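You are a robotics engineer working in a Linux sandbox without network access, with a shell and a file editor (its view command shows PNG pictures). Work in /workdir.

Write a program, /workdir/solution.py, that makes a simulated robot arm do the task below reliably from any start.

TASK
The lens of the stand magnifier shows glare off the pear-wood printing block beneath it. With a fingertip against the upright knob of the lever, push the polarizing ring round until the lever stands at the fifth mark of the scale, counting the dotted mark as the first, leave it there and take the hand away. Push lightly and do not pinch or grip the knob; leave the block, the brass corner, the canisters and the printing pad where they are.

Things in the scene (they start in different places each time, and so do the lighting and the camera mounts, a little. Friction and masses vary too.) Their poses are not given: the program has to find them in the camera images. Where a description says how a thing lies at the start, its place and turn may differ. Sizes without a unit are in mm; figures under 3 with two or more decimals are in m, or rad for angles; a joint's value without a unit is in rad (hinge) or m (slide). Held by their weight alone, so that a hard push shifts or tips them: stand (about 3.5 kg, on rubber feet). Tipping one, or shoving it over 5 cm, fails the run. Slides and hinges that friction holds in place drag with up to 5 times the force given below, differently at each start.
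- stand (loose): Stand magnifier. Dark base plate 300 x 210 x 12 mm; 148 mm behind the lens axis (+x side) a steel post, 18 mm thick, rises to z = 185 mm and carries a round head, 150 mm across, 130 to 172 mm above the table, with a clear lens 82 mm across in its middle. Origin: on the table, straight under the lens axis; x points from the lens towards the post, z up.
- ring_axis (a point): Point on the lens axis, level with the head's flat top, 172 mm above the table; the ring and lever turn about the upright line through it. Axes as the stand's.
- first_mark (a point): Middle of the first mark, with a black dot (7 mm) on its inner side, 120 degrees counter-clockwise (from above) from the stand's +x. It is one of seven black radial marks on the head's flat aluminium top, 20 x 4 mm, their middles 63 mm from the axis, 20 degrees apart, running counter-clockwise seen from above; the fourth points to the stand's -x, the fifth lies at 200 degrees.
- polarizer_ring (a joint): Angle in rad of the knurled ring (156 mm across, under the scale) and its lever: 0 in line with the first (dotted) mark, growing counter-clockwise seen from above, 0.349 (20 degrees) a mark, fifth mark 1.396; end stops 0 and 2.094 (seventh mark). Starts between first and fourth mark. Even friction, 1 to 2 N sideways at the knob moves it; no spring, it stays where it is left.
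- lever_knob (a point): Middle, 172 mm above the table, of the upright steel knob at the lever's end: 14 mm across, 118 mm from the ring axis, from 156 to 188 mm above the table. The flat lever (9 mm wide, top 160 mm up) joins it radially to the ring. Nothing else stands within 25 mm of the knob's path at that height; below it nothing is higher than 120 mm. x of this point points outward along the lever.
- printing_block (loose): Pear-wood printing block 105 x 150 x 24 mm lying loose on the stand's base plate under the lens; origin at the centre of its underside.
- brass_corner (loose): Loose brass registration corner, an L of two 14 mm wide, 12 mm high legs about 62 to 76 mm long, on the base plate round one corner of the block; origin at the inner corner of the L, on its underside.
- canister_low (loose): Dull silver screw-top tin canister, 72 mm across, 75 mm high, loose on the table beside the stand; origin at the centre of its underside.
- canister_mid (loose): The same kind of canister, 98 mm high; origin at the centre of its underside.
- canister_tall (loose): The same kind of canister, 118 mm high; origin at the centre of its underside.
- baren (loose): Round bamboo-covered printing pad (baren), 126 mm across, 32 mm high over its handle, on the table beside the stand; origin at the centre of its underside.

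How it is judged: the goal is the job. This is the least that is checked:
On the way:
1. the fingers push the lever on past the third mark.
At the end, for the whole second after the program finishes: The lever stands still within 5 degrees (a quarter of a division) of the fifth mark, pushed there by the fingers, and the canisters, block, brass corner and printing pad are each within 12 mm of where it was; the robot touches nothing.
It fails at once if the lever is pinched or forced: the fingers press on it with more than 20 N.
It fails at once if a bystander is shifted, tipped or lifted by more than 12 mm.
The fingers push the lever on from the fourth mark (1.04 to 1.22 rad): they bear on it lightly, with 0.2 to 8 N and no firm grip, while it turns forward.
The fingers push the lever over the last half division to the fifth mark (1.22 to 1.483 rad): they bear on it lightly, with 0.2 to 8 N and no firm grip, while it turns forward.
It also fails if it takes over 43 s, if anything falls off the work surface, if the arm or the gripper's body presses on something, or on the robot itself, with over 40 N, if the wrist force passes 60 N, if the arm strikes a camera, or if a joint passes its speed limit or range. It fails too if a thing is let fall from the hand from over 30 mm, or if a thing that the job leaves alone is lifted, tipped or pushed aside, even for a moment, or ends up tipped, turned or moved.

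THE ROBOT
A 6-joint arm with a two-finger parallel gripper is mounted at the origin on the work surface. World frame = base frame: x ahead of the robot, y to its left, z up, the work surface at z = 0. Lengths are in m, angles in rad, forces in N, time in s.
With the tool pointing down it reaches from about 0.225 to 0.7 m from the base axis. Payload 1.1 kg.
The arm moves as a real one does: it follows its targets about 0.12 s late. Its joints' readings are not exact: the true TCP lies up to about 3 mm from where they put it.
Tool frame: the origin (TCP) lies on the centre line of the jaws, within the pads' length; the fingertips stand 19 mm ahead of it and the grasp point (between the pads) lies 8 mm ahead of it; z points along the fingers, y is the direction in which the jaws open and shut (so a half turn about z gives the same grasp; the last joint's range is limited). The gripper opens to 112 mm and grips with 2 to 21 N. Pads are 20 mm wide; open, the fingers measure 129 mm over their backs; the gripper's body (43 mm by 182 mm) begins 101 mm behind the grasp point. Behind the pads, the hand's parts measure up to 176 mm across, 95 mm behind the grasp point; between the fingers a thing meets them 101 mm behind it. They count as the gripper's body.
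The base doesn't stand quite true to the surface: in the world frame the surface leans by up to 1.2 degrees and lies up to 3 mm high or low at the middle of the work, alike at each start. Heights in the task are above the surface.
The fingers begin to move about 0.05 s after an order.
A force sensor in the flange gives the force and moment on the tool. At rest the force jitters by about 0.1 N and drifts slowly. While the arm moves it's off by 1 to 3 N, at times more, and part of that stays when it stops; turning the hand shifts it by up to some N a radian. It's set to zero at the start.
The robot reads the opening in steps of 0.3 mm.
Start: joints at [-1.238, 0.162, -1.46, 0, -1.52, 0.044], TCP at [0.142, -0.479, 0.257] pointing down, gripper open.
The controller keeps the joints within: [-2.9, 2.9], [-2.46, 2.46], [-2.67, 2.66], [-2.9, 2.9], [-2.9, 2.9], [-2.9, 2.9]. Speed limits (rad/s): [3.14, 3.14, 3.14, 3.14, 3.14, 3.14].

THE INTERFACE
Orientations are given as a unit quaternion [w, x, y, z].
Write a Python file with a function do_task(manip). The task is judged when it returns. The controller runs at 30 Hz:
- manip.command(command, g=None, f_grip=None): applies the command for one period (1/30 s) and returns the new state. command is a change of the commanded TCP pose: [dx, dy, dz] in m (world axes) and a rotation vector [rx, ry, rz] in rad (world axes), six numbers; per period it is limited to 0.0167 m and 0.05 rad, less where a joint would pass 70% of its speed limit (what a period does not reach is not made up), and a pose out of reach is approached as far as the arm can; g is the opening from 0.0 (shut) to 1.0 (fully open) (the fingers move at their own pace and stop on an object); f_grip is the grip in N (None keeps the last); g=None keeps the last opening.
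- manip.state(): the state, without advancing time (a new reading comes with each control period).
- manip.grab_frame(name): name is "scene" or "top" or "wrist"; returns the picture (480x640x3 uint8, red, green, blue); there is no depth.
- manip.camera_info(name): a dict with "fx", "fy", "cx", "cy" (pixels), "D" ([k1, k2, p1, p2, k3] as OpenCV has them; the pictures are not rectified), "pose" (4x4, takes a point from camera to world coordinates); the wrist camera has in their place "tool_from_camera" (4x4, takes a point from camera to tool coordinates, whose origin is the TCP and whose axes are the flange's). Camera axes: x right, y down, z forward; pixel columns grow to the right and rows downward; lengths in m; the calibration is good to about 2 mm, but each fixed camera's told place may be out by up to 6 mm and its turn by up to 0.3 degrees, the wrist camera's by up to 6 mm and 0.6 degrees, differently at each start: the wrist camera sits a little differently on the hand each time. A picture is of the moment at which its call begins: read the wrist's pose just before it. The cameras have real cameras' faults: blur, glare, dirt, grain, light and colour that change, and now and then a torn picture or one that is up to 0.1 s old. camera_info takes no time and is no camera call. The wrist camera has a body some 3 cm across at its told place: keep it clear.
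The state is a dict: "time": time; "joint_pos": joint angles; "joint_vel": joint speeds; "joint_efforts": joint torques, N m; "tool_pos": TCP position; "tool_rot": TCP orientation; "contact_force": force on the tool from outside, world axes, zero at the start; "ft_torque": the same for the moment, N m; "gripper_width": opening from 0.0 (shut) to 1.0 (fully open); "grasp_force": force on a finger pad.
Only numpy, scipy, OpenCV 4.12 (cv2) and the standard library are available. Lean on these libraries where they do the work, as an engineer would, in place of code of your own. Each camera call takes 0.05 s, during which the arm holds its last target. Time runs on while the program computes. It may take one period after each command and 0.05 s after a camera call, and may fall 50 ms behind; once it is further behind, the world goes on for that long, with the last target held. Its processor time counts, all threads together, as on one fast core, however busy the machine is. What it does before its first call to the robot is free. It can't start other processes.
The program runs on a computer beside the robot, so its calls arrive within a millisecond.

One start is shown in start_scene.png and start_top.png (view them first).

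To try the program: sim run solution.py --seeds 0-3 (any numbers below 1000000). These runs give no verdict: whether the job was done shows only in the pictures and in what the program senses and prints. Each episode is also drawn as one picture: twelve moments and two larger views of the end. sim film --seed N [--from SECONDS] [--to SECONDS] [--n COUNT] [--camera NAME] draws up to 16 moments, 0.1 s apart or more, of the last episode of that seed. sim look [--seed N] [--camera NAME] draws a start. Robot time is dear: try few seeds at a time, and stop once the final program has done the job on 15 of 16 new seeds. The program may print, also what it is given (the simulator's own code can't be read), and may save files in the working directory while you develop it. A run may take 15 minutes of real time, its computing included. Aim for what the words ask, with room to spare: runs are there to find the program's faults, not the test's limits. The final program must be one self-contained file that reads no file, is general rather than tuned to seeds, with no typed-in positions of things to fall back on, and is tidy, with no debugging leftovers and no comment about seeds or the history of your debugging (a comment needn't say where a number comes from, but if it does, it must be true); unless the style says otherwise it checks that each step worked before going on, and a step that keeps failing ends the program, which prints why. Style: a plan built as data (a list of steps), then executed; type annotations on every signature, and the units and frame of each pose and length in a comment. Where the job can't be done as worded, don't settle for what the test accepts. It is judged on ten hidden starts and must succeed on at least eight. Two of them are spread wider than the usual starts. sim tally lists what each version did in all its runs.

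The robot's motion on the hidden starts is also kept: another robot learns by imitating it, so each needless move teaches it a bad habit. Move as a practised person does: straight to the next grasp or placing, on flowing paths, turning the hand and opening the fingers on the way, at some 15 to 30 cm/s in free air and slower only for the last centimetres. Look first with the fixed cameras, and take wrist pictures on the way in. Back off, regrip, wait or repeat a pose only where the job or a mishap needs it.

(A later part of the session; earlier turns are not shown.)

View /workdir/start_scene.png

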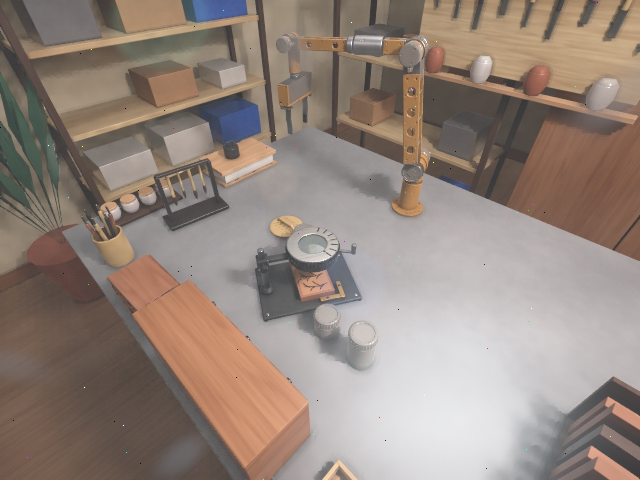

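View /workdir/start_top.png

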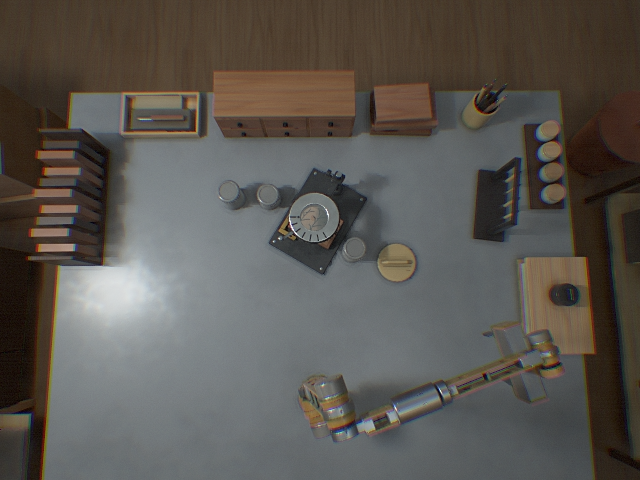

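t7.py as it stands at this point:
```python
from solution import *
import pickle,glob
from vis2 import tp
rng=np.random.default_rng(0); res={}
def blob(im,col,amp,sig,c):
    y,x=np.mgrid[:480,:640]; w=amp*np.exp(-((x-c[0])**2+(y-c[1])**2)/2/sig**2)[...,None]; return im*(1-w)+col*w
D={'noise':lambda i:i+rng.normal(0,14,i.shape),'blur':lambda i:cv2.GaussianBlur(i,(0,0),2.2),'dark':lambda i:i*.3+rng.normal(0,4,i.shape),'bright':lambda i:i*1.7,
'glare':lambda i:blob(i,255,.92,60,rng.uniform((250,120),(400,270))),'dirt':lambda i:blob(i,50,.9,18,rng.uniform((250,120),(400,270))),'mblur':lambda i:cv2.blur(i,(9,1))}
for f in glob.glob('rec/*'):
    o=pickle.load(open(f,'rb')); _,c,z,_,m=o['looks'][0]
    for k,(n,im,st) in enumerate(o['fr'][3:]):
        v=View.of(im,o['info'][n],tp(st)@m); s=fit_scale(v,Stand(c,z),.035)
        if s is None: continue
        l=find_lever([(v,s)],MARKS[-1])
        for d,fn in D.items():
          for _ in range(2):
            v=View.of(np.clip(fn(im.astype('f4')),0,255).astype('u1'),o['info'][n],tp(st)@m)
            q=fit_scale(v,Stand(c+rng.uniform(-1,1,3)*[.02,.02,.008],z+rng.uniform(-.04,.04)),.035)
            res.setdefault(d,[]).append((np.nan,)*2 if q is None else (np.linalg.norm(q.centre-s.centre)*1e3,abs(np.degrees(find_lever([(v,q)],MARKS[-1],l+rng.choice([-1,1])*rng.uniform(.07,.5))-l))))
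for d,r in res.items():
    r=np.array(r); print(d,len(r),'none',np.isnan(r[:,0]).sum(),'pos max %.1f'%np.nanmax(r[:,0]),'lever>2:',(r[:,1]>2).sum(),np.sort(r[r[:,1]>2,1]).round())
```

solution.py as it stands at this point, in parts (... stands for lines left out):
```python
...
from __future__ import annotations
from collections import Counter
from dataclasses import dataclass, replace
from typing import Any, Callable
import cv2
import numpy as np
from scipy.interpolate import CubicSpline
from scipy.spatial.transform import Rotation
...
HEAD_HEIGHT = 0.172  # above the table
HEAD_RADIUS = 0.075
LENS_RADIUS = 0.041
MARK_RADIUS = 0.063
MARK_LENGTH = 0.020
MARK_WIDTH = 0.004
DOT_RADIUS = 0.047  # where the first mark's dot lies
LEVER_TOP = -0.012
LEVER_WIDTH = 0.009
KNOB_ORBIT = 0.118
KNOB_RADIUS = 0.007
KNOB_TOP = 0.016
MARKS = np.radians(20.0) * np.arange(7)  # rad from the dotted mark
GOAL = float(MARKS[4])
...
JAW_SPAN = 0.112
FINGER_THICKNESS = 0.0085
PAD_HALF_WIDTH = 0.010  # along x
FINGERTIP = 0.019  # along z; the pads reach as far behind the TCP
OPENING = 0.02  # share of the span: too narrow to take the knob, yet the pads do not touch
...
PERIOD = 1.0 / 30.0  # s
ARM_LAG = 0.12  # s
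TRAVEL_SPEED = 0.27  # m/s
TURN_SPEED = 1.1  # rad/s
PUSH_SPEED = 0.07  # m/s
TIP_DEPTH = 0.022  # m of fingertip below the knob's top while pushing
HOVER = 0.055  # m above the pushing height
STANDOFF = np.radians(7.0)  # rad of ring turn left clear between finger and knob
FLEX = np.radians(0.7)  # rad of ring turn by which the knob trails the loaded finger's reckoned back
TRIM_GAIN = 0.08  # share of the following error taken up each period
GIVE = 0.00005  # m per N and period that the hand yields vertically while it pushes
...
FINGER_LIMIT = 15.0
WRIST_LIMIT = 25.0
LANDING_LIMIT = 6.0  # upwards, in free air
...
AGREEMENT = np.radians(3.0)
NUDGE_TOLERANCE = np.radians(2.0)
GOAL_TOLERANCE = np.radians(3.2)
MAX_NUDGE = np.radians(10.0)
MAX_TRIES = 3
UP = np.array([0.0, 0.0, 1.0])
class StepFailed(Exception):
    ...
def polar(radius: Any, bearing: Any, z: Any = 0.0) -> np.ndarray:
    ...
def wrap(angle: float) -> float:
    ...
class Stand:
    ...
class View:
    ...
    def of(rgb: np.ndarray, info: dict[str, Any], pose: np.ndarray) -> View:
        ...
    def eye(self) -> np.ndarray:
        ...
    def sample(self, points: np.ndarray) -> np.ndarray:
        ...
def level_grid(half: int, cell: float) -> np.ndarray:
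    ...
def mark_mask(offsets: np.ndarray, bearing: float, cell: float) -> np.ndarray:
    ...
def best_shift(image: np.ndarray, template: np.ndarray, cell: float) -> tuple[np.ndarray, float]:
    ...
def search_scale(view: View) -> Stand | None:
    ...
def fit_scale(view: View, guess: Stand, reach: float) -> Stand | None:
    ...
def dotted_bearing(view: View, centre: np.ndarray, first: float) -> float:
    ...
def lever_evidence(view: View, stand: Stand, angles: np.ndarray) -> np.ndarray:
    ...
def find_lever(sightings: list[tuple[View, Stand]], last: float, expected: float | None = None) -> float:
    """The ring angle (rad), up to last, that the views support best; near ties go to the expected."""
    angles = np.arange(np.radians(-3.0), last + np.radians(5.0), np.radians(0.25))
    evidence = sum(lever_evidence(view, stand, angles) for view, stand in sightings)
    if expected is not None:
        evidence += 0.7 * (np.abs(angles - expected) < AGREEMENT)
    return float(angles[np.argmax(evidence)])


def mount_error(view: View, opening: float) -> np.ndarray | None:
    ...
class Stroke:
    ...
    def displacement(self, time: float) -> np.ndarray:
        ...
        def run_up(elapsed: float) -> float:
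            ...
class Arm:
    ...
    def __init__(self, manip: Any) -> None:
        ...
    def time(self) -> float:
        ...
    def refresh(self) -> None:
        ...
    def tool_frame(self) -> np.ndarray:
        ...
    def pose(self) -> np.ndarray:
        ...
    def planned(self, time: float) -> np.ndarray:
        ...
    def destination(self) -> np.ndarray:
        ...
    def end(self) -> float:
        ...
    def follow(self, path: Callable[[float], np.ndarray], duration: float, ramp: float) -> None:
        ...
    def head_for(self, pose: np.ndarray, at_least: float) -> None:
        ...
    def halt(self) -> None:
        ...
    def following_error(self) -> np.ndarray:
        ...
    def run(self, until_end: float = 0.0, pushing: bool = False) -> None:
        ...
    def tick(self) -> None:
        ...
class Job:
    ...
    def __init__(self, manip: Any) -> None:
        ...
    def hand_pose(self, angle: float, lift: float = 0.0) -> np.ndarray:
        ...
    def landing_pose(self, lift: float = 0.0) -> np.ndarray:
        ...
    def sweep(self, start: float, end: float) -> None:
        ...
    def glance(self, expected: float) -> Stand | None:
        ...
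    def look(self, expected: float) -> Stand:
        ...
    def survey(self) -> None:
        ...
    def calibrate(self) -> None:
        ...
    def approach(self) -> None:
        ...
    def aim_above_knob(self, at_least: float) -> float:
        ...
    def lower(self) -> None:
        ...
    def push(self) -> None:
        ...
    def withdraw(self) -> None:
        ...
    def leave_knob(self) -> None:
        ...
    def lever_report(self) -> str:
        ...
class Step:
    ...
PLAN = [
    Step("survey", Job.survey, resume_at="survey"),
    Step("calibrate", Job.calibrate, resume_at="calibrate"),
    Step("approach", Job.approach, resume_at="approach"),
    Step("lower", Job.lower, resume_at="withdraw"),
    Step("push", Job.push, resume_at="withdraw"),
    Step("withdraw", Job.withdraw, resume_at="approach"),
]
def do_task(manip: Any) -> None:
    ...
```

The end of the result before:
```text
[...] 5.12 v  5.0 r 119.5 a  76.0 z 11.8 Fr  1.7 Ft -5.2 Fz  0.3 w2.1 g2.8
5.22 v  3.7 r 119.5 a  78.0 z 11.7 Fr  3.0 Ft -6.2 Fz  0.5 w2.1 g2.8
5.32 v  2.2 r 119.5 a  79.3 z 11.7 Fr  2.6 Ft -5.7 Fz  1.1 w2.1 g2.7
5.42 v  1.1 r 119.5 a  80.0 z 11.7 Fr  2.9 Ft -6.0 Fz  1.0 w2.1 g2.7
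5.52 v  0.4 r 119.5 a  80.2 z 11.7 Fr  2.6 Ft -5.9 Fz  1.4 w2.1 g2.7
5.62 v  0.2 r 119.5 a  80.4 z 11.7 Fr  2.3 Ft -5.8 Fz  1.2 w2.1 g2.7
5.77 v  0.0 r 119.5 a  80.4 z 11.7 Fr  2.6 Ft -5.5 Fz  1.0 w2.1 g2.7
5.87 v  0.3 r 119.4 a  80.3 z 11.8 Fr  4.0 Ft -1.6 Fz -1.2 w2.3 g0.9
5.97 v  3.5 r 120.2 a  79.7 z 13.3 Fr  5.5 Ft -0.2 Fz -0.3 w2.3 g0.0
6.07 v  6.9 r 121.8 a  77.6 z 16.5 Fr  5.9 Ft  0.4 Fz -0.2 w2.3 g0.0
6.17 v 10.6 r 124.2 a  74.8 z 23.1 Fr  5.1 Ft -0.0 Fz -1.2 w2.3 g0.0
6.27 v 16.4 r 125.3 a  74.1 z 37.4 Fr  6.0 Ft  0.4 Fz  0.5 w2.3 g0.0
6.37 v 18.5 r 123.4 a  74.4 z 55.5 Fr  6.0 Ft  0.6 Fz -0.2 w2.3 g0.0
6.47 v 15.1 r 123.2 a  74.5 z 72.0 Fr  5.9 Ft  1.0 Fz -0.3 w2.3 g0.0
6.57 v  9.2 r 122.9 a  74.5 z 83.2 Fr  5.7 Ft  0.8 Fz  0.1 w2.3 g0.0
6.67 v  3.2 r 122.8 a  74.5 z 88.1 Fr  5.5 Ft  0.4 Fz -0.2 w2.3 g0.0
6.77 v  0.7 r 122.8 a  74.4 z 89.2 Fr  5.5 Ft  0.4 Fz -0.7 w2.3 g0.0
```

```bash
cd /workdir; sed -i 's/evidence += 0.7 \*/evidence += 0.35 */' solution.py; python3 t7.py; awk 'length>110{print FILENAME": "FNR}' solution.py; sed -n '18,72p;255,600p' solution.py
```

```text
noise 80 none 0 pos max 1.4 lever>2: 1 [5.]
blur 80 none 0 pos max 2.5 lever>2: 5 [4. 4. 4. 6. 6.]
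dark 80 none 0 pos max 2.0 lever>2: 1 [5.]
bright 80 none 0 pos max 1.6 lever>2: 0 []
glare 80 none 0 pos max 1.6 lever>2: 15 [  5.   5.   5.  10.  22.  40.  42.  71.  77.  79.  80.  82.  82. 100.
 113.]
dirt 80 none 0 pos max 1.3 lever>2: 0 []
mblur 80 none 0 pos max 3.4 lever>2: 7 [2. 2. 2. 4. 4. 6. 6.]

cv2.setNumThreads(1)

# The stand. Radii are from the ring axis, heights from the head's top unless noted (m).
HEAD_HEIGHT = 0.172  # above the table
HEAD_RADIUS = 0.075
LENS_RADIUS = 0.041
MARK_RADIUS = 0.063
MARK_LENGTH = 0.020
MARK_WIDTH = 0.004
DOT_RADIUS = 0.047  # where the first mark's dot lies
LEVER_TOP = -0.012
LEVER_WIDTH = 0.009
KNOB_ORBIT = 0.118
KNOB_RADIUS = 0.007
KNOB_TOP = 0.016
MARKS = np.radians(20.0) * np.arange(7)  # rad from the dotted mark
GOAL = float(MARKS[4])

# The hand, in the tool frame (m).
JAW_SPAN = 0.112
FINGER_THICKNESS = 0.0085
PAD_HALF_WIDTH = 0.010  # along x
FINGERTIP = 0.019  # along z; the pads reach as far behind the TCP
OPENING = 0.02  # share of the span: too narrow to take the knob, yet the pads do not touch

# Motion.
PERIOD = 1.0 / 30.0  # s
ARM_LAG = 0.12  # s
TRAVEL_SPEED = 0.27  # m/s
TURN_SPEED = 1.1  # rad/s
PUSH_SPEED = 0.07  # m/s
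TIP_DEPTH = 0.022  # m of fingertip below the knob's top while pushing
HOVER = 0.055  # m above the pushing height
STANDOFF = np.radians(7.0)  # rad of ring turn left clear between finger and knob
FLEX = np.radians(0.7)  # rad of ring turn by which the knob trails the loaded finger's reckoned back
TRIM_GAIN = 0.08  # share of the following error taken up each period
GIVE = 0.00005  # m per N and period that the hand yields vertically while it pushes

# Forces at which a movement is stopped (N).
FINGER_LIMIT = 15.0
WRIST_LIMIT = 25.0
LANDING_LIMIT = 6.0  # upwards, in free air

# Checks (rad of ring turn).
AGREEMENT = np.radians(3.0)
NUDGE_TOLERANCE = np.radians(2.0)
GOAL_TOLERANCE = np.radians(3.2)
MAX_NUDGE = np.radians(10.0)
MAX_TRIES = 3

UP = np.array([0.0, 0.0, 1.0])


class StepFailed(Exception):
    inner, outer = (np.vstack([np.insert(edge, 1, y, axis=1) for y in (-face, face)])
                    for edge in (rim - outward, rim + outward))
    shifts = np.mgrid[-8:9, -8:9, -7:8].reshape(3, -1).T * 0.001
    jump = view.sample(outer - shifts[:, None]) - view.sample(inner - shifts[:, None])
    contrast = np.tanh(jump / 0.3).mean(axis=1)
    if contrast.max() < 0.3:
        return None
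    return shifts[contrast > 0.95 * contrast.max()].mean(axis=0)


# ---------------------------------------------------------------------------------------- motion


@dataclass(frozen=True)
class Stroke:
    """One smooth movement. Strokes that overlap in time add up, which rounds the path's corners."""

    path: Callable[[float], np.ndarray]  # progress (0 to 1) to hand displacement (m, m, m, rad)
    start: float  # s
    duration: float  # s
    ramp: float  # s spent speeding up, and again slowing down

    def displacement(self, time: float) -> np.ndarray:
        """How far (world frame; m, m, m, rad) this stroke has moved the hand by a time (s)."""
        def run_up(elapsed: float) -> float:
            rising = np.clip(elapsed / self.ramp, 0.0, 1.0)
            return self.ramp * (rising ** 3 - rising ** 4 / 2) + max(elapsed - self.ramp, 0.0)

        cruise = self.duration - self.ramp
        elapsed = time - self.start
        return self.path((run_up(elapsed) - run_up(elapsed - cruise)) / cruise)


class Arm:
    """Plays strokes on the robot, watching the forces."""

    def __init__(self, manip: Any) -> None:
        self.manip = manip
        self.state = manip.state()
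        self.origin = self.pose()  # hand pose that the strokes start from
        self.sent = self.origin.copy()  # hand pose commanded so far
        self.trim = np.zeros(4)  # added to the commands, world frame (m, m, m, rad)
        self.lead = 0.0  # m added to the commands along the tool's y, against the push's load
        self.strokes: list[Stroke] = []

    @property
    def time(self) -> float:
        return float(self.state["time"])

    def refresh(self) -> None:
        """Read the state anew, as is needed after a camera call."""
        self.state = self.manip.state()

    def tool_frame(self) -> np.ndarray:
        """Measured 4x4 transform from the tool frame to the world frame (m)."""
        frame = np.eye(4)
        frame[:3, :3] = Rotation.from_quat(np.roll(self.state["tool_rot"], -1)).as_matrix()
        frame[:3, 3] = self.state["tool_pos"]
        return frame

    def pose(self) -> np.ndarray:
        """Measured hand pose."""
        frame = self.tool_frame()
        return np.append(frame[:3, 3], np.arctan2(frame[1, 0], frame[0, 0]))

    def planned(self, time: float) -> np.ndarray:
        """Hand pose that the strokes ask for at a time (s)."""
        return self.origin + sum(stroke.displacement(time) for stroke in self.strokes)

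    def destination(self) -> np.ndarray:
        """Hand pose once every stroke has ended."""
        return self.origin + sum(stroke.path(1.0) for stroke in self.strokes)

    def end(self) -> float:
        """The time (s) at which the last stroke ends."""
        return max(stroke.start + stroke.duration for stroke in self.strokes)

    def follow(self, path: Callable[[float], np.ndarray], duration: float, ramp: float) -> None:
        """Start a stroke now, lasting duration (s), along a path of hand poses."""
        first = path(0.0)
        self.strokes.append(Stroke(lambda u: path(u) - first, self.time, duration,
                                   min(ramp, duration / 2)))

    def head_for(self, pose: np.ndarray, at_least: float) -> None:
        """Start a straight stroke, no briefer than at_least (s), that makes the hand end at pose."""
        move = pose - self.destination()
        cruise = max(np.linalg.norm(move[:3]) / TRAVEL_SPEED, abs(move[3]) / TURN_SPEED)
        self.follow(lambda u: u * move, max(cruise + min(cruise, 0.7), at_least), 0.7)

    def halt(self) -> None:
        """Drop every stroke and hold the hand where it is."""
        self.origin, self.strokes, self.lead = self.pose(), [], 0.0
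        self.tick()

    def following_error(self) -> np.ndarray:
        """Where the TCP is due by now less where it is (world frame, m)."""
        return (self.planned(self.time - ARM_LAG) - self.pose())[:3]

    def run(self, until_end: float = 0.0, pushing: bool = False) -> None:
        """Move until until_end (s) after the last stroke ends; a negative time leaves it running.

        Moving slowly in free air, the hand takes up its following error. Pushing, it does so only
        along the push, and yields vertically so that it does not drag the knob up or down.
        """
        unloaded = np.array(self.state["contact_force"])  # world frame, N
        while self.time < self.end() + until_end:
            self.tick()
            force = self.state["contact_force"] - unloaded
            finger = 2.0 * self.state["grasp_force"]  # the reading is shared between both fingers
            if (finger > FINGER_LIMIT or np.linalg.norm(force) > WRIST_LIMIT
                    or (not pushing and force[2] > LANDING_LIMIT)):
                self.halt()
                raise StepFailed(f"the hand met a force of {max(finger, np.linalg.norm(force)):.0f} N")
            behind = (self.planned(self.time) - self.planned(self.time - ARM_LAG))[:3]  # m
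            if pushing:
                if finger > 0.0:
                    self.trim[2] += GIVE * force[2]
                    self.lead += TRIM_GAIN * self.following_error() @ self.tool_frame()[:3, 1]
                    self.lead = np.clip(self.lead, -0.012, 0.012)
            elif np.linalg.norm(behind) < 0.008:
                self.trim[:3] += TRIM_GAIN * self.following_error()
            self.trim = np.clip(self.trim, -0.008, 0.008)

    def tick(self) -> None:
        """Command one control period."""
        wanted = self.planned(self.time + PERIOD) + self.trim
        wanted[:3] += polar(self.lead, wanted[3] - np.pi / 2)
        move = wanted - self.sent
        move /= max(1.0, np.linalg.norm(move[:3]) / 0.016, abs(move[3]) / 0.048)
        self.sent += move
        self.state = self.manip.command([*move[:3], 0.0, 0.0, move[3]], g=OPENING)


# ------------------------------------------------------------------------------------------- job


class Job:
    """What is known of the scene, and the steps; each raises StepFailed if its check fails."""

    stand: Stand

    def __init__(self, manip: Any) -> None:
        self.manip = manip
        self.arm = Arm(manip)
        self.wrist_info = manip.camera_info("wrist")
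        self.mount = np.array(self.wrist_info["tool_from_camera"])  # camera to tool frame, m
        self.sense = 1.0  # +1 pushes counter-clockwise, -1 back after an overshoot
        self.lowered = False  # whether the fingers are, or may be, down at the knob's height

    def hand_pose(self, angle: float, lift: float = 0.0) -> np.ndarray:
        """Hand pose, raised by lift (m), with a finger's back on the knob at a ring angle (rad).

        The tool's x points inwards along the lever, so the finger's flat back pushes squarely
        along the knob's path and the wrist camera hangs over the scale.
        """
        centre, zero = self.stand.centre, self.stand.zero
        behind = KNOB_RADIUS + FINGER_THICKNESS + OPENING * JAW_SPAN / 2  # m
        height = KNOB_TOP - TIP_DEPTH + FINGERTIP + lift  # m above the head's top
        tcp = (centre + polar(KNOB_ORBIT, zero + angle, height)
               - polar(self.sense * behind, zero + angle + np.pi / 2))
        return np.append(tcp, wrap(zero + MARKS[2] - np.pi) + angle - MARKS[2])

    def landing_pose(self, lift: float = 0.0) -> np.ndarray:
        """Hand pose just behind the knob, raised by lift (m)."""
        return self.hand_pose(self.stand.lever - self.sense * STANDOFF, lift)

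    def sweep(self, start: float, end: float) -> None:
        """Start a stroke along the knob's path between two ring angles (rad)."""
        length = abs(end - start) * KNOB_ORBIT  # m
        poses = np.array([self.hand_pose(a) for a in np.linspace(start, end, 65)])
        self.arm.follow(CubicSpline(np.linspace(0.0, 1.0, 65), poses), length / PUSH_SPEED + 0.6, 0.6)

    def glance(self, expected: float) -> Stand | None:
        """Read scale and lever from one wrist picture, given the expected ring angle (rad)."""
        self.arm.refresh()
        pose = self.arm.tool_frame() @ self.mount
        view = View.of(self.manip.grab_frame("wrist"), self.wrist_info, pose)
        stand = fit_scale(view, self.stand, 0.035)
        if stand is not None:
            stand = replace(stand, lever=find_lever([(view, stand)], MARKS[-1], expected))
        self.arm.refresh()
        return stand

    def look(self, expected: float) -> Stand:
        """Glance until a reading agrees with the expected ring angle (rad) or an earlier reading."""
        angles = [expected]
        for _ in range(5):
            stand = self.glance(expected)
            if stand is not None:
                if min(abs(stand.lever - angle) for angle in angles) < AGREEMENT:
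                    return stand
                angles.append(stand.lever)
            for _ in range(3):
                self.arm.tick()
        raise StepFailed("the wrist camera cannot read the scale and the lever")

    def survey(self) -> None:
        """Find the scale and the lever with the fixed cameras."""
        sightings = []
        for name in ("top", "scene"):
            info = self.manip.camera_info(name)
            view = View.of(self.manip.grab_frame(name), info, info["pose"])
            guess = search_scale(view)
            stand = guess and fit_scale(view, guess, 0.010)
            if stand is not None:
                sightings.append((view, stand))
        if not sightings:
            raise StepFailed("neither fixed camera shows the magnifier's scale")
        # From so far off the marks' size says little about depth; the head's known height does.
        centres = np.array([view.eye + (stand.centre - view.eye) * (HEAD_HEIGHT - view.eye[2])
                            / (stand.centre - view.eye)[2] for view, stand in sightings])
        if np.linalg.norm(centres[0] - centres[-1]) > 0.04:
            raise StepFailed("the fixed cameras disagree about where the magnifier is")
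        self.stand = Stand(centres.mean(axis=0), sightings[0][1].zero, find_lever(sightings, MARKS[3]))

    def calibrate(self) -> None:
        """Correct the wrist camera's told place so that it sees the finger pads where they are."""
        view = View.of(self.manip.grab_frame("wrist"), self.wrist_info, self.mount)
        shift = mount_error(view, self.arm.state["gripper_width"])
        if shift is None:
            print("The finger pads are not clear in the wrist picture; keeping the camera's told place.")
        else:
            self.mount[:3, 3] += shift

    def approach(self) -> None:
        """Travel to above the landing place, closing the fingers and looking on the way in."""
        self.arm.refresh()
        self.aim_above_knob(0.8)
        self.arm.run(-0.3)
        self.stand = self.look(self.stand.lever)
        if self.aim_above_knob(0.5) > 0.015:
            self.arm.run()
        if self.arm.state["gripper_width"] * JAW_SPAN > KNOB_RADIUS:
            raise StepFailed("the fingers did not close")

    def aim_above_knob(self, at_least: float) -> float:
        """Head for above the knob's far side from the goal, taking at_least (s); return the shift (m)."""
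        self.sense = 1.0 if self.stand.lever < GOAL else -1.0
        shift = (self.landing_pose(HOVER) - self.arm.destination())[:2]
        self.arm.head_for(self.landing_pose(HOVER), at_least)
        return float(np.linalg.norm(shift))

    def lower(self) -> None:
        """Bring the fingertips down behind the knob, looking once more as the descent begins."""
        self.lowered = True
        self.arm.head_for(self.landing_pose(), 0.95)
        self.arm.run(-0.6)
        seen = self.glance(self.stand.lever)
        if seen is not None:
            if abs(seen.lever - self.stand.lever) > AGREEMENT:
                self.arm.halt()
                raise StepFailed("the knob is not where it was first seen")
            # A late picture misleads along the motion: the first one sideways, this one in height.
            height = np.clip(seen.centre[2], self.stand.centre[2] - 0.002, self.stand.centre[2] + 0.002)
            self.stand = replace(seen, centre=np.append(seen.centre[:2], height))
            self.arm.head_for(self.landing_pose(), 0.45)
        self.arm.run(-0.25)
        miss = np.linalg.norm(self.arm.following_error())  # m
        if miss > 0.010:
            self.arm.halt()
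            raise StepFailed(f"the hand is {miss * 1000:.0f} mm off its path down to the knob")

    def push(self) -> None:
        """Carry the knob round to the fifth mark, and nudge it on if it then reads short."""
        start = self.stand.lever - self.sense * STANDOFF  # ring angle, rad
        end = GOAL + self.sense * FLEX  # ring angle, rad
        for _ in range(MAX_TRIES):
            self.sweep(start, end)
            self.arm.run(0.2, pushing=True)
            self.stand = self.look(GOAL)
            short = self.sense * (GOAL - self.stand.lever)
            if -GOAL_TOLERANCE < short < NUDGE_TOLERANCE:
                return
            if not 0.0 < short < MAX_NUDGE:
                break
            start, end = end, end + self.sense * short
        raise StepFailed(self.lever_report())

    def withdraw(self) -> None:
        """Take the hand away and see that the lever has stayed at the mark."""
        self.leave_knob()
        self.stand = self.look(self.stand.lever)
        if abs(self.stand.lever - GOAL) > GOAL_TOLERANCE:
            raise StepFailed(self.lever_report())

    def leave_knob(self) -> None:
        """If the fingers are down, ease them back off the knob and rise clear of it in one curve."""
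        if not self.lowered:
            return
        pose = self.arm.destination()
        pose[:3] += polar(self.sense * 0.015, pose[3] + np.pi / 2)
        self.arm.head_for(pose, 0.5)
        for lead in self.arm.lead * np.linspace(0.8, 0.0, 5):
            self.arm.lead = lead
            self.arm.tick()
        pose[2] = self.landing_pose(HOVER + 0.02)[2]
        self.arm.head_for(pose, 0.8)
        while self.arm.time < self.arm.end() + ARM_LAG:
            self.arm.tick()
        self.lowered = False

    def lever_report(self) -> str:
        return f"the lever stands {np.degrees(self.stand.lever - GOAL):+.1f} degrees from the fifth mark"


@dataclass(frozen=True)
class Step:
    name: str
    action: Callable[[Job], None]
    resume_at: str  # the step to go on with if this one fails


PLAN = [
    Step("survey", Job.survey, resume_at="survey"),
    Step("calibrate", Job.calibrate, resume_at="calibrate"),
    Step("approach", Job.approach, resume_at="approach"),
    Step("lower", Job.lower, resume_at="withdraw"),
    Step("push", Job.push, resume_at="withdraw"),
    Step("withdraw", Job.withdraw, resume_at="approach"),
]


def do_task(manip: Any) -> None:
    """Run the plan; a step that keeps failing ends the program."""
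    job = Job(manip)
    names = [step.name for step in PLAN]
    failures: Counter[str] = Counter()
    index = 0
    while index < len(PLAN):
        step = PLAN[index]
        try:
            step.action(job)
            index += 1
        except StepFailed as reason:
            failures[step.name] += 1
            print(f"{step.name} failed: {reason}")
            if failures[step.name] == MAX_TRIES:
                job.leave_knob()
                print(f"Giving up: {step.name} failed {MAX_TRIES} times.")
                return
            index = names.index(step.resume_at)
    print(f"Done: {job.lever_report()}.")
```

```bash
cd /workdir; python3 - <<'E'
s=open('solution.py').read()
s=s.replace("MAX_TRIES = 3\n\nUP","\nMAX_TRIES = 3\nUP")
open('solution.py','w').write(s)
E
sim run solution.py --seeds 1000-1007
```

```text
seed 1000: ran (9.88 s)
  peaks (forces smoothed over 0.04 s; joint_speed as a share of its limit): {'wrist_N': 2.43, 'joint_speed': 0.27}
  printed:
    Done: the lever stands +1.0 degrees from the fifth mark.
seed 1001: ran (8.55 s)
  peaks (forces smoothed over 0.04 s; joint_speed as a share of its limit): {'wrist_N': 2.28, 'joint_speed': 0.26}
  printed:
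    Done: the lever stands +1.2 degrees from the fifth mark.
seed 1002: ran (9.12 s)
  peaks (forces smoothed over 0.04 s; joint_speed as a share of its limit): {'wrist_N': 2.39, 'joint_speed': 0.25}
  printed:
    Done: the lever stands -0.3 degrees from the fifth mark.
seed 1003: ran (8.68 s)
  peaks (forces smoothed over 0.04 s; joint_speed as a share of its limit): {'wrist_N': 4.31, 'joint_speed': 0.27}
  printed:
    Done: the lever stands +1.2 degrees from the fifth mark.
seed 1004: ran (8.68 s)
  peaks (forces smoothed over 0.04 s; joint_speed as a share of its limit): {'wrist_N': 2.4, 'joint_speed': 0.25}
  printed:
    Done: the lever stands +0.2 degrees from the fifth mark.
seed 1005: ran (9.15 s)
  peaks (forces smoothed over 0.04 s; joint_speed as a share of its limit): {'wrist_N': 5.33, 'joint_speed': 0.28}
  printed:
    Done: the lever stands +1.2 degrees from the fifth mark.
seed 1006: ran (9.15 s)
  peaks (forces smoothed over 0.04 s; joint_speed as a share of its limit): {'wrist_N': 3.45, 'joint_speed': 0.26}
  printed:
    Done: the lever stands +0.5 degrees from the fifth mark.
seed 1007: ran (9.02 s)
  peaks (forces smoothed over 0.04 s; joint_speed as a share of its limit): {'wrist_N': 5.51, 'joint_speed': 0.25}
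  printed:
    Done: the lever stands +1.0 degrees from the fifth mark.
seed 1000 drawn, picture: /workdir/pics/film_36_1000.png
seed 1001 drawn, picture: /workdir/pics/film_36_1001.png
seed 1002 drawn, picture: /workdir/pics/film_36_1002.png
seed 1003 drawn, picture: /workdir/pics/film_36_1003.png
seed 1004 drawn, picture: /workdir/pics/film_36_1004.png
seed 1005 drawn, picture: /workdir/pics/film_36_1005.png
seed 1006 drawn, picture: /workdir/pics/film_36_1006.png
seed 1007 drawn, picture: /workdir/pics/film_36_1007.png
8 run
```

```bash
cd /workdir; sim run solution.py --seeds 1008-1015 | grep -v drawn; python3 - <<'E'
import cv2,glob,numpy as np
fs=sorted(glob.glob('pics/film_*_10[01]?.png'),key=lambda f:f[-8:])
ims=[cv2.imread(f) for f in fs]
t=[i[675:975,130:470] for i in ims]
cv2.imwrite('m.png',np.vstack([np.hstack(t[k:k+4]) for k in range(0,16,4)]))
t=[cv2.resize(np.hstack([i[70:190,60:220],i[520:640,960:1120]]),None,fx=1.5,fy=1.5) for i in ims]
cv2.imwrite('m2.png',np.vstack([np.hstack(t[k:k+4]) for k in range(0,16,4)]))
E
sim tally | tail -30
```

View /workdir/m.png

View /workdir/m2.png

```text
seed 1008: ran (8.52 s)
  peaks (forces smoothed over 0.04 s; joint_speed as a share of its limit): {'wrist_N': 6.1, 'joint_speed': 0.35}
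  printed:
    Done: the lever stands +2.2 degrees from the fifth mark.
seed 1009: ran (9.8 s)
  peaks (forces smoothed over 0.04 s; joint_speed as a share of its limit): {'wrist_N': 6.15, 'joint_speed': 0.32}
  printed:
    Done: the lever stands -0.5 degrees from the fifth mark.
seed 1010: ran (9.02 s)
  peaks (forces smoothed over 0.04 s; joint_speed as a share of its limit): {'wrist_N': 3.67, 'joint_speed': 0.26}
  printed:
    Done: the lever stands +1.7 degrees from the fifth mark.
seed 1011: ran (9.68 s)
  peaks (forces smoothed over 0.04 s; joint_speed as a share of its limit): {'wrist_N': 4.32, 'joint_speed': 0.23}
  printed:
    Done: the lever stands +1.2 degrees from the fifth mark.
seed 1012: ran (9.32 s)
  peaks (forces smoothed over 0.04 s; joint_speed as a share of its limit): {'wrist_N': 2.25, 'joint_speed': 0.28}
  printed:
    Done: the lever stands +1.0 degrees from the fifth mark.
seed 1013: ran (8.62 s)
  peaks (forces smoothed over 0.04 s; joint_speed as a share of its limit): {'wrist_N': 3.26, 'joint_speed': 0.26}
  printed:
    Done: the lever stands +0.7 degrees from the fifth mark.
seed 1014: ran (9.22 s)
  peaks (forces smoothed over 0.04 s; joint_speed as a share of its limit): {'wrist_N': 6.62, 'joint_speed': 0.3}
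  printed:
    Done: the lever stands -0.5 degrees from the fifth mark.
seed 1015: ran (9.62 s)
  peaks (forces smoothed over 0.04 s; joint_speed as a share of its limit): {'wrist_N': 4.89, 'joint_speed': 0.28}
  printed:
    Done: the lever stands +0.5 degrees from the fifth mark.
8 run
version 1, probe.py: 1 runs, on seeds 0; peak wrist force 0 N, highest fall 0 mm, largest shift of a thing to be left alone 0 mm
version 2, probe.py: 11 runs, on seeds 1-11; peak wrist force 0 N, highest fall 0 mm, largest shift of a thing to be left alone 0 mm
version 3, probe2.py: 3 runs, on seeds 0-2; peak wrist force 2 N, highest fall 0 mm, largest shift of a thing to be left alone 0 mm
version 4, dev.py: 3 runs, on seeds 0-2; peak wrist force 6 N, highest fall 0 mm, largest shift of a thing to be left alone 0 mm
version 5, dev.py: 4 runs, on seeds 0,3-5; peak wrist force 5 N, highest fall 0 mm, largest shift of a thing to be left alone 0 mm
version 6, dev_a.py: 1 runs, on seeds 6; peak wrist force 6 N, highest fall 0 mm, largest shift of a thing to be left alone 0 mm
version 7, dev_b.py: 1 runs, on seeds 7; peak wrist force 6 N, highest fall 0 mm, largest shift of a thing to be left alone 0 mm
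version 8, dev.py: 4 runs, on seeds 6-9; peak wrist force 7 N, highest fall 0 mm, largest shift of a thing to be left alone 0 mm
version 9, solution.py as it stands: 16 runs, on seeds 1000-1015; peak wrist force 7 N, highest fall 0 mm, largest shift of a thing to be left alone 0 mm
```

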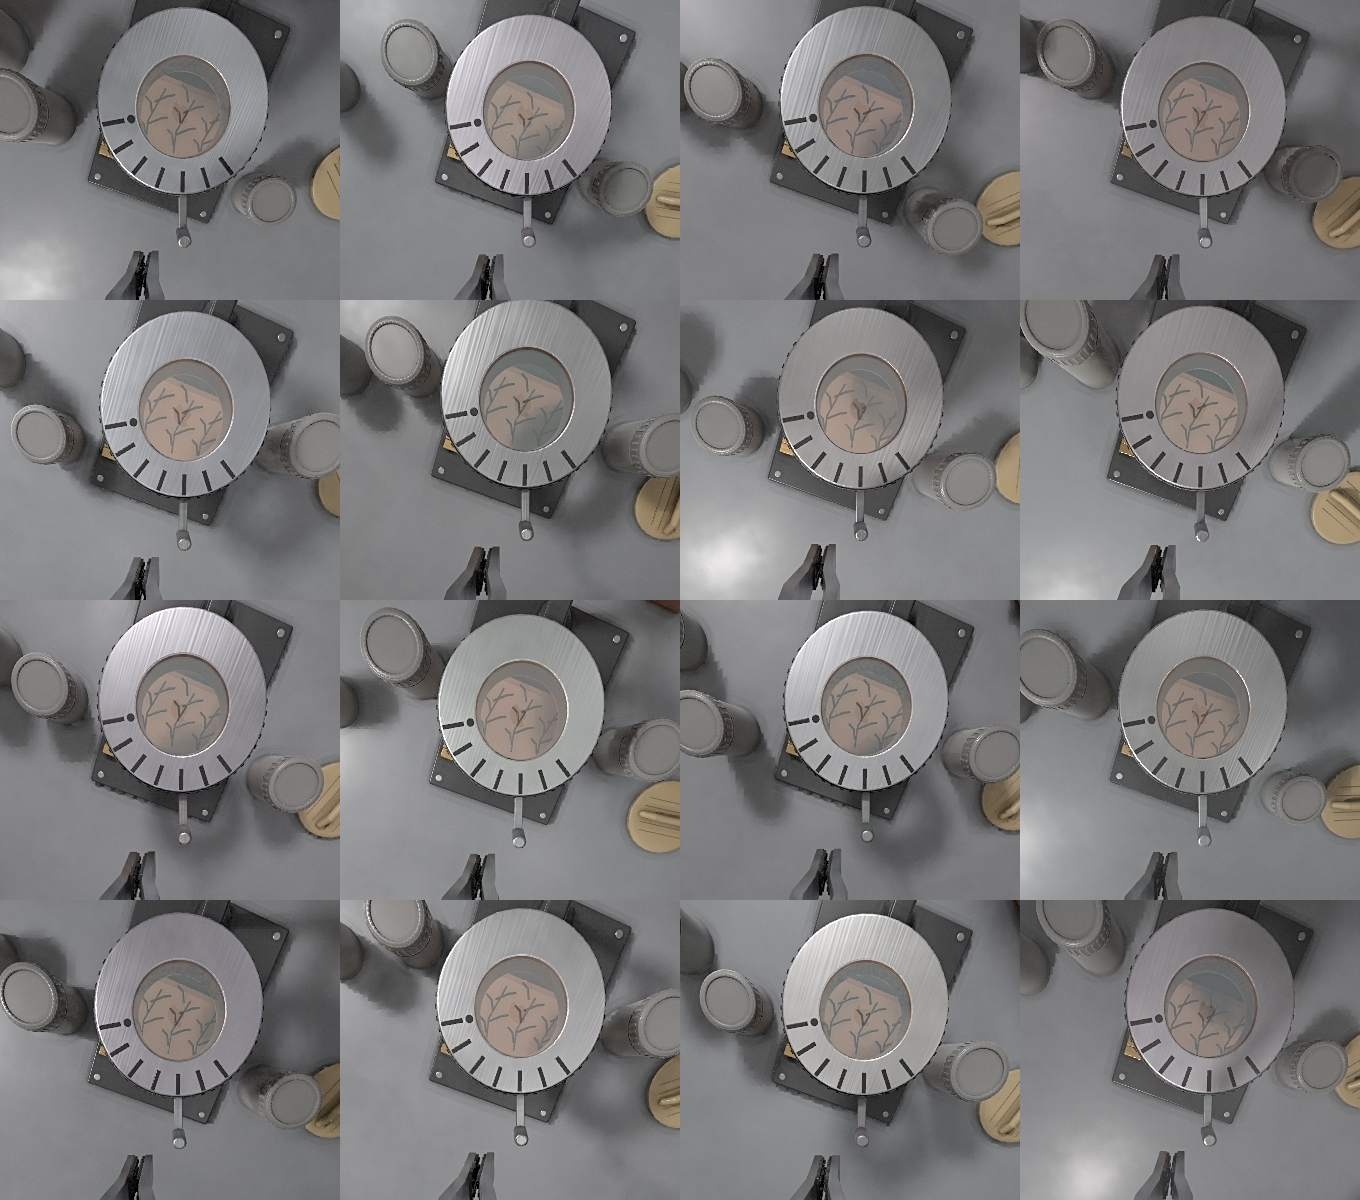

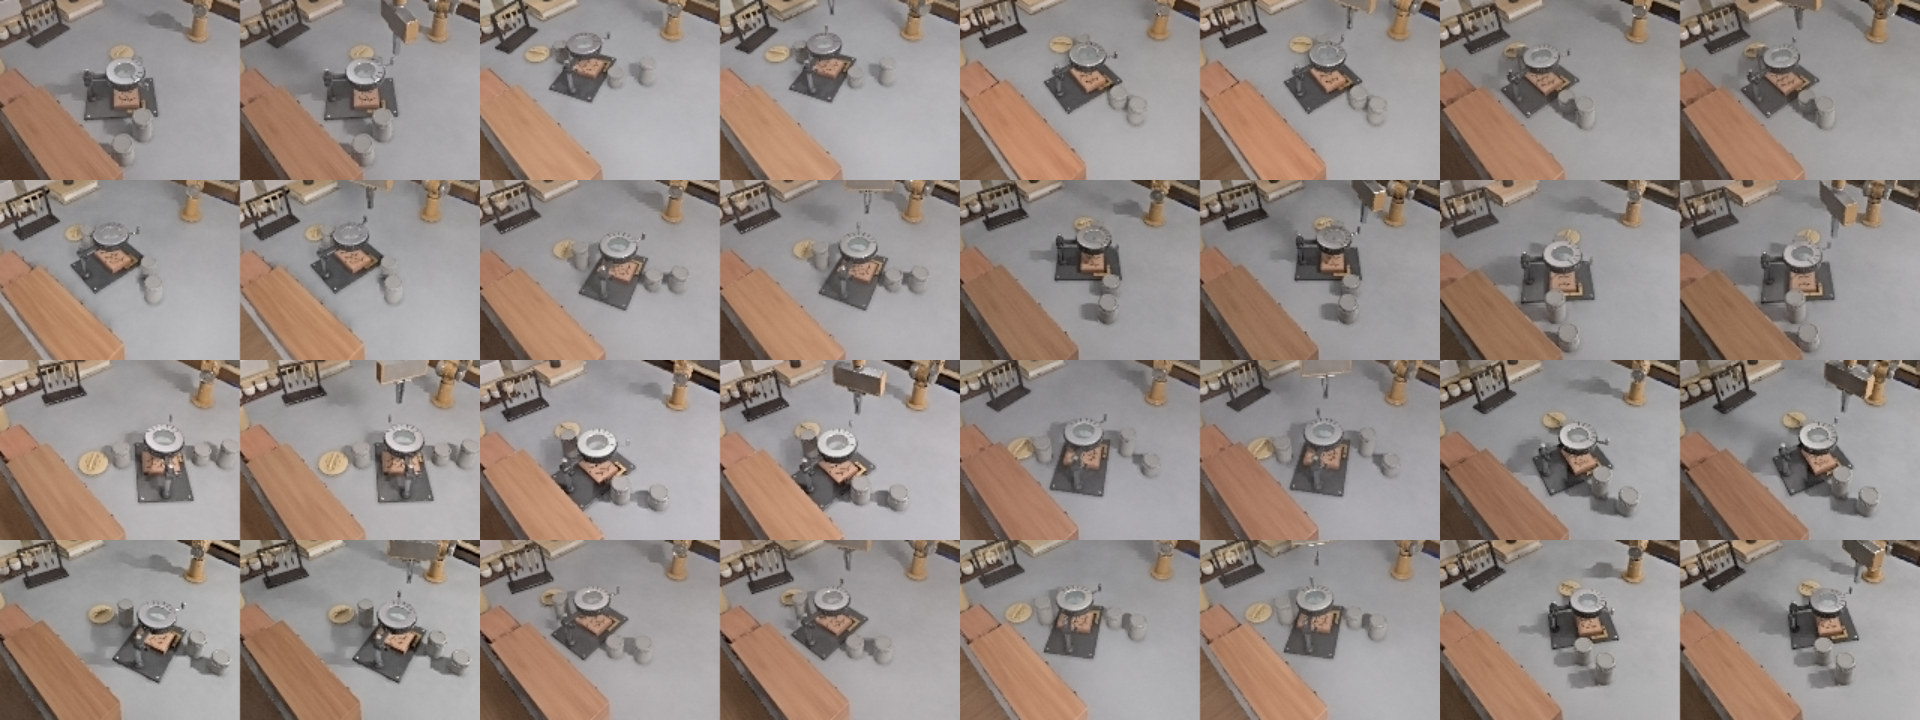

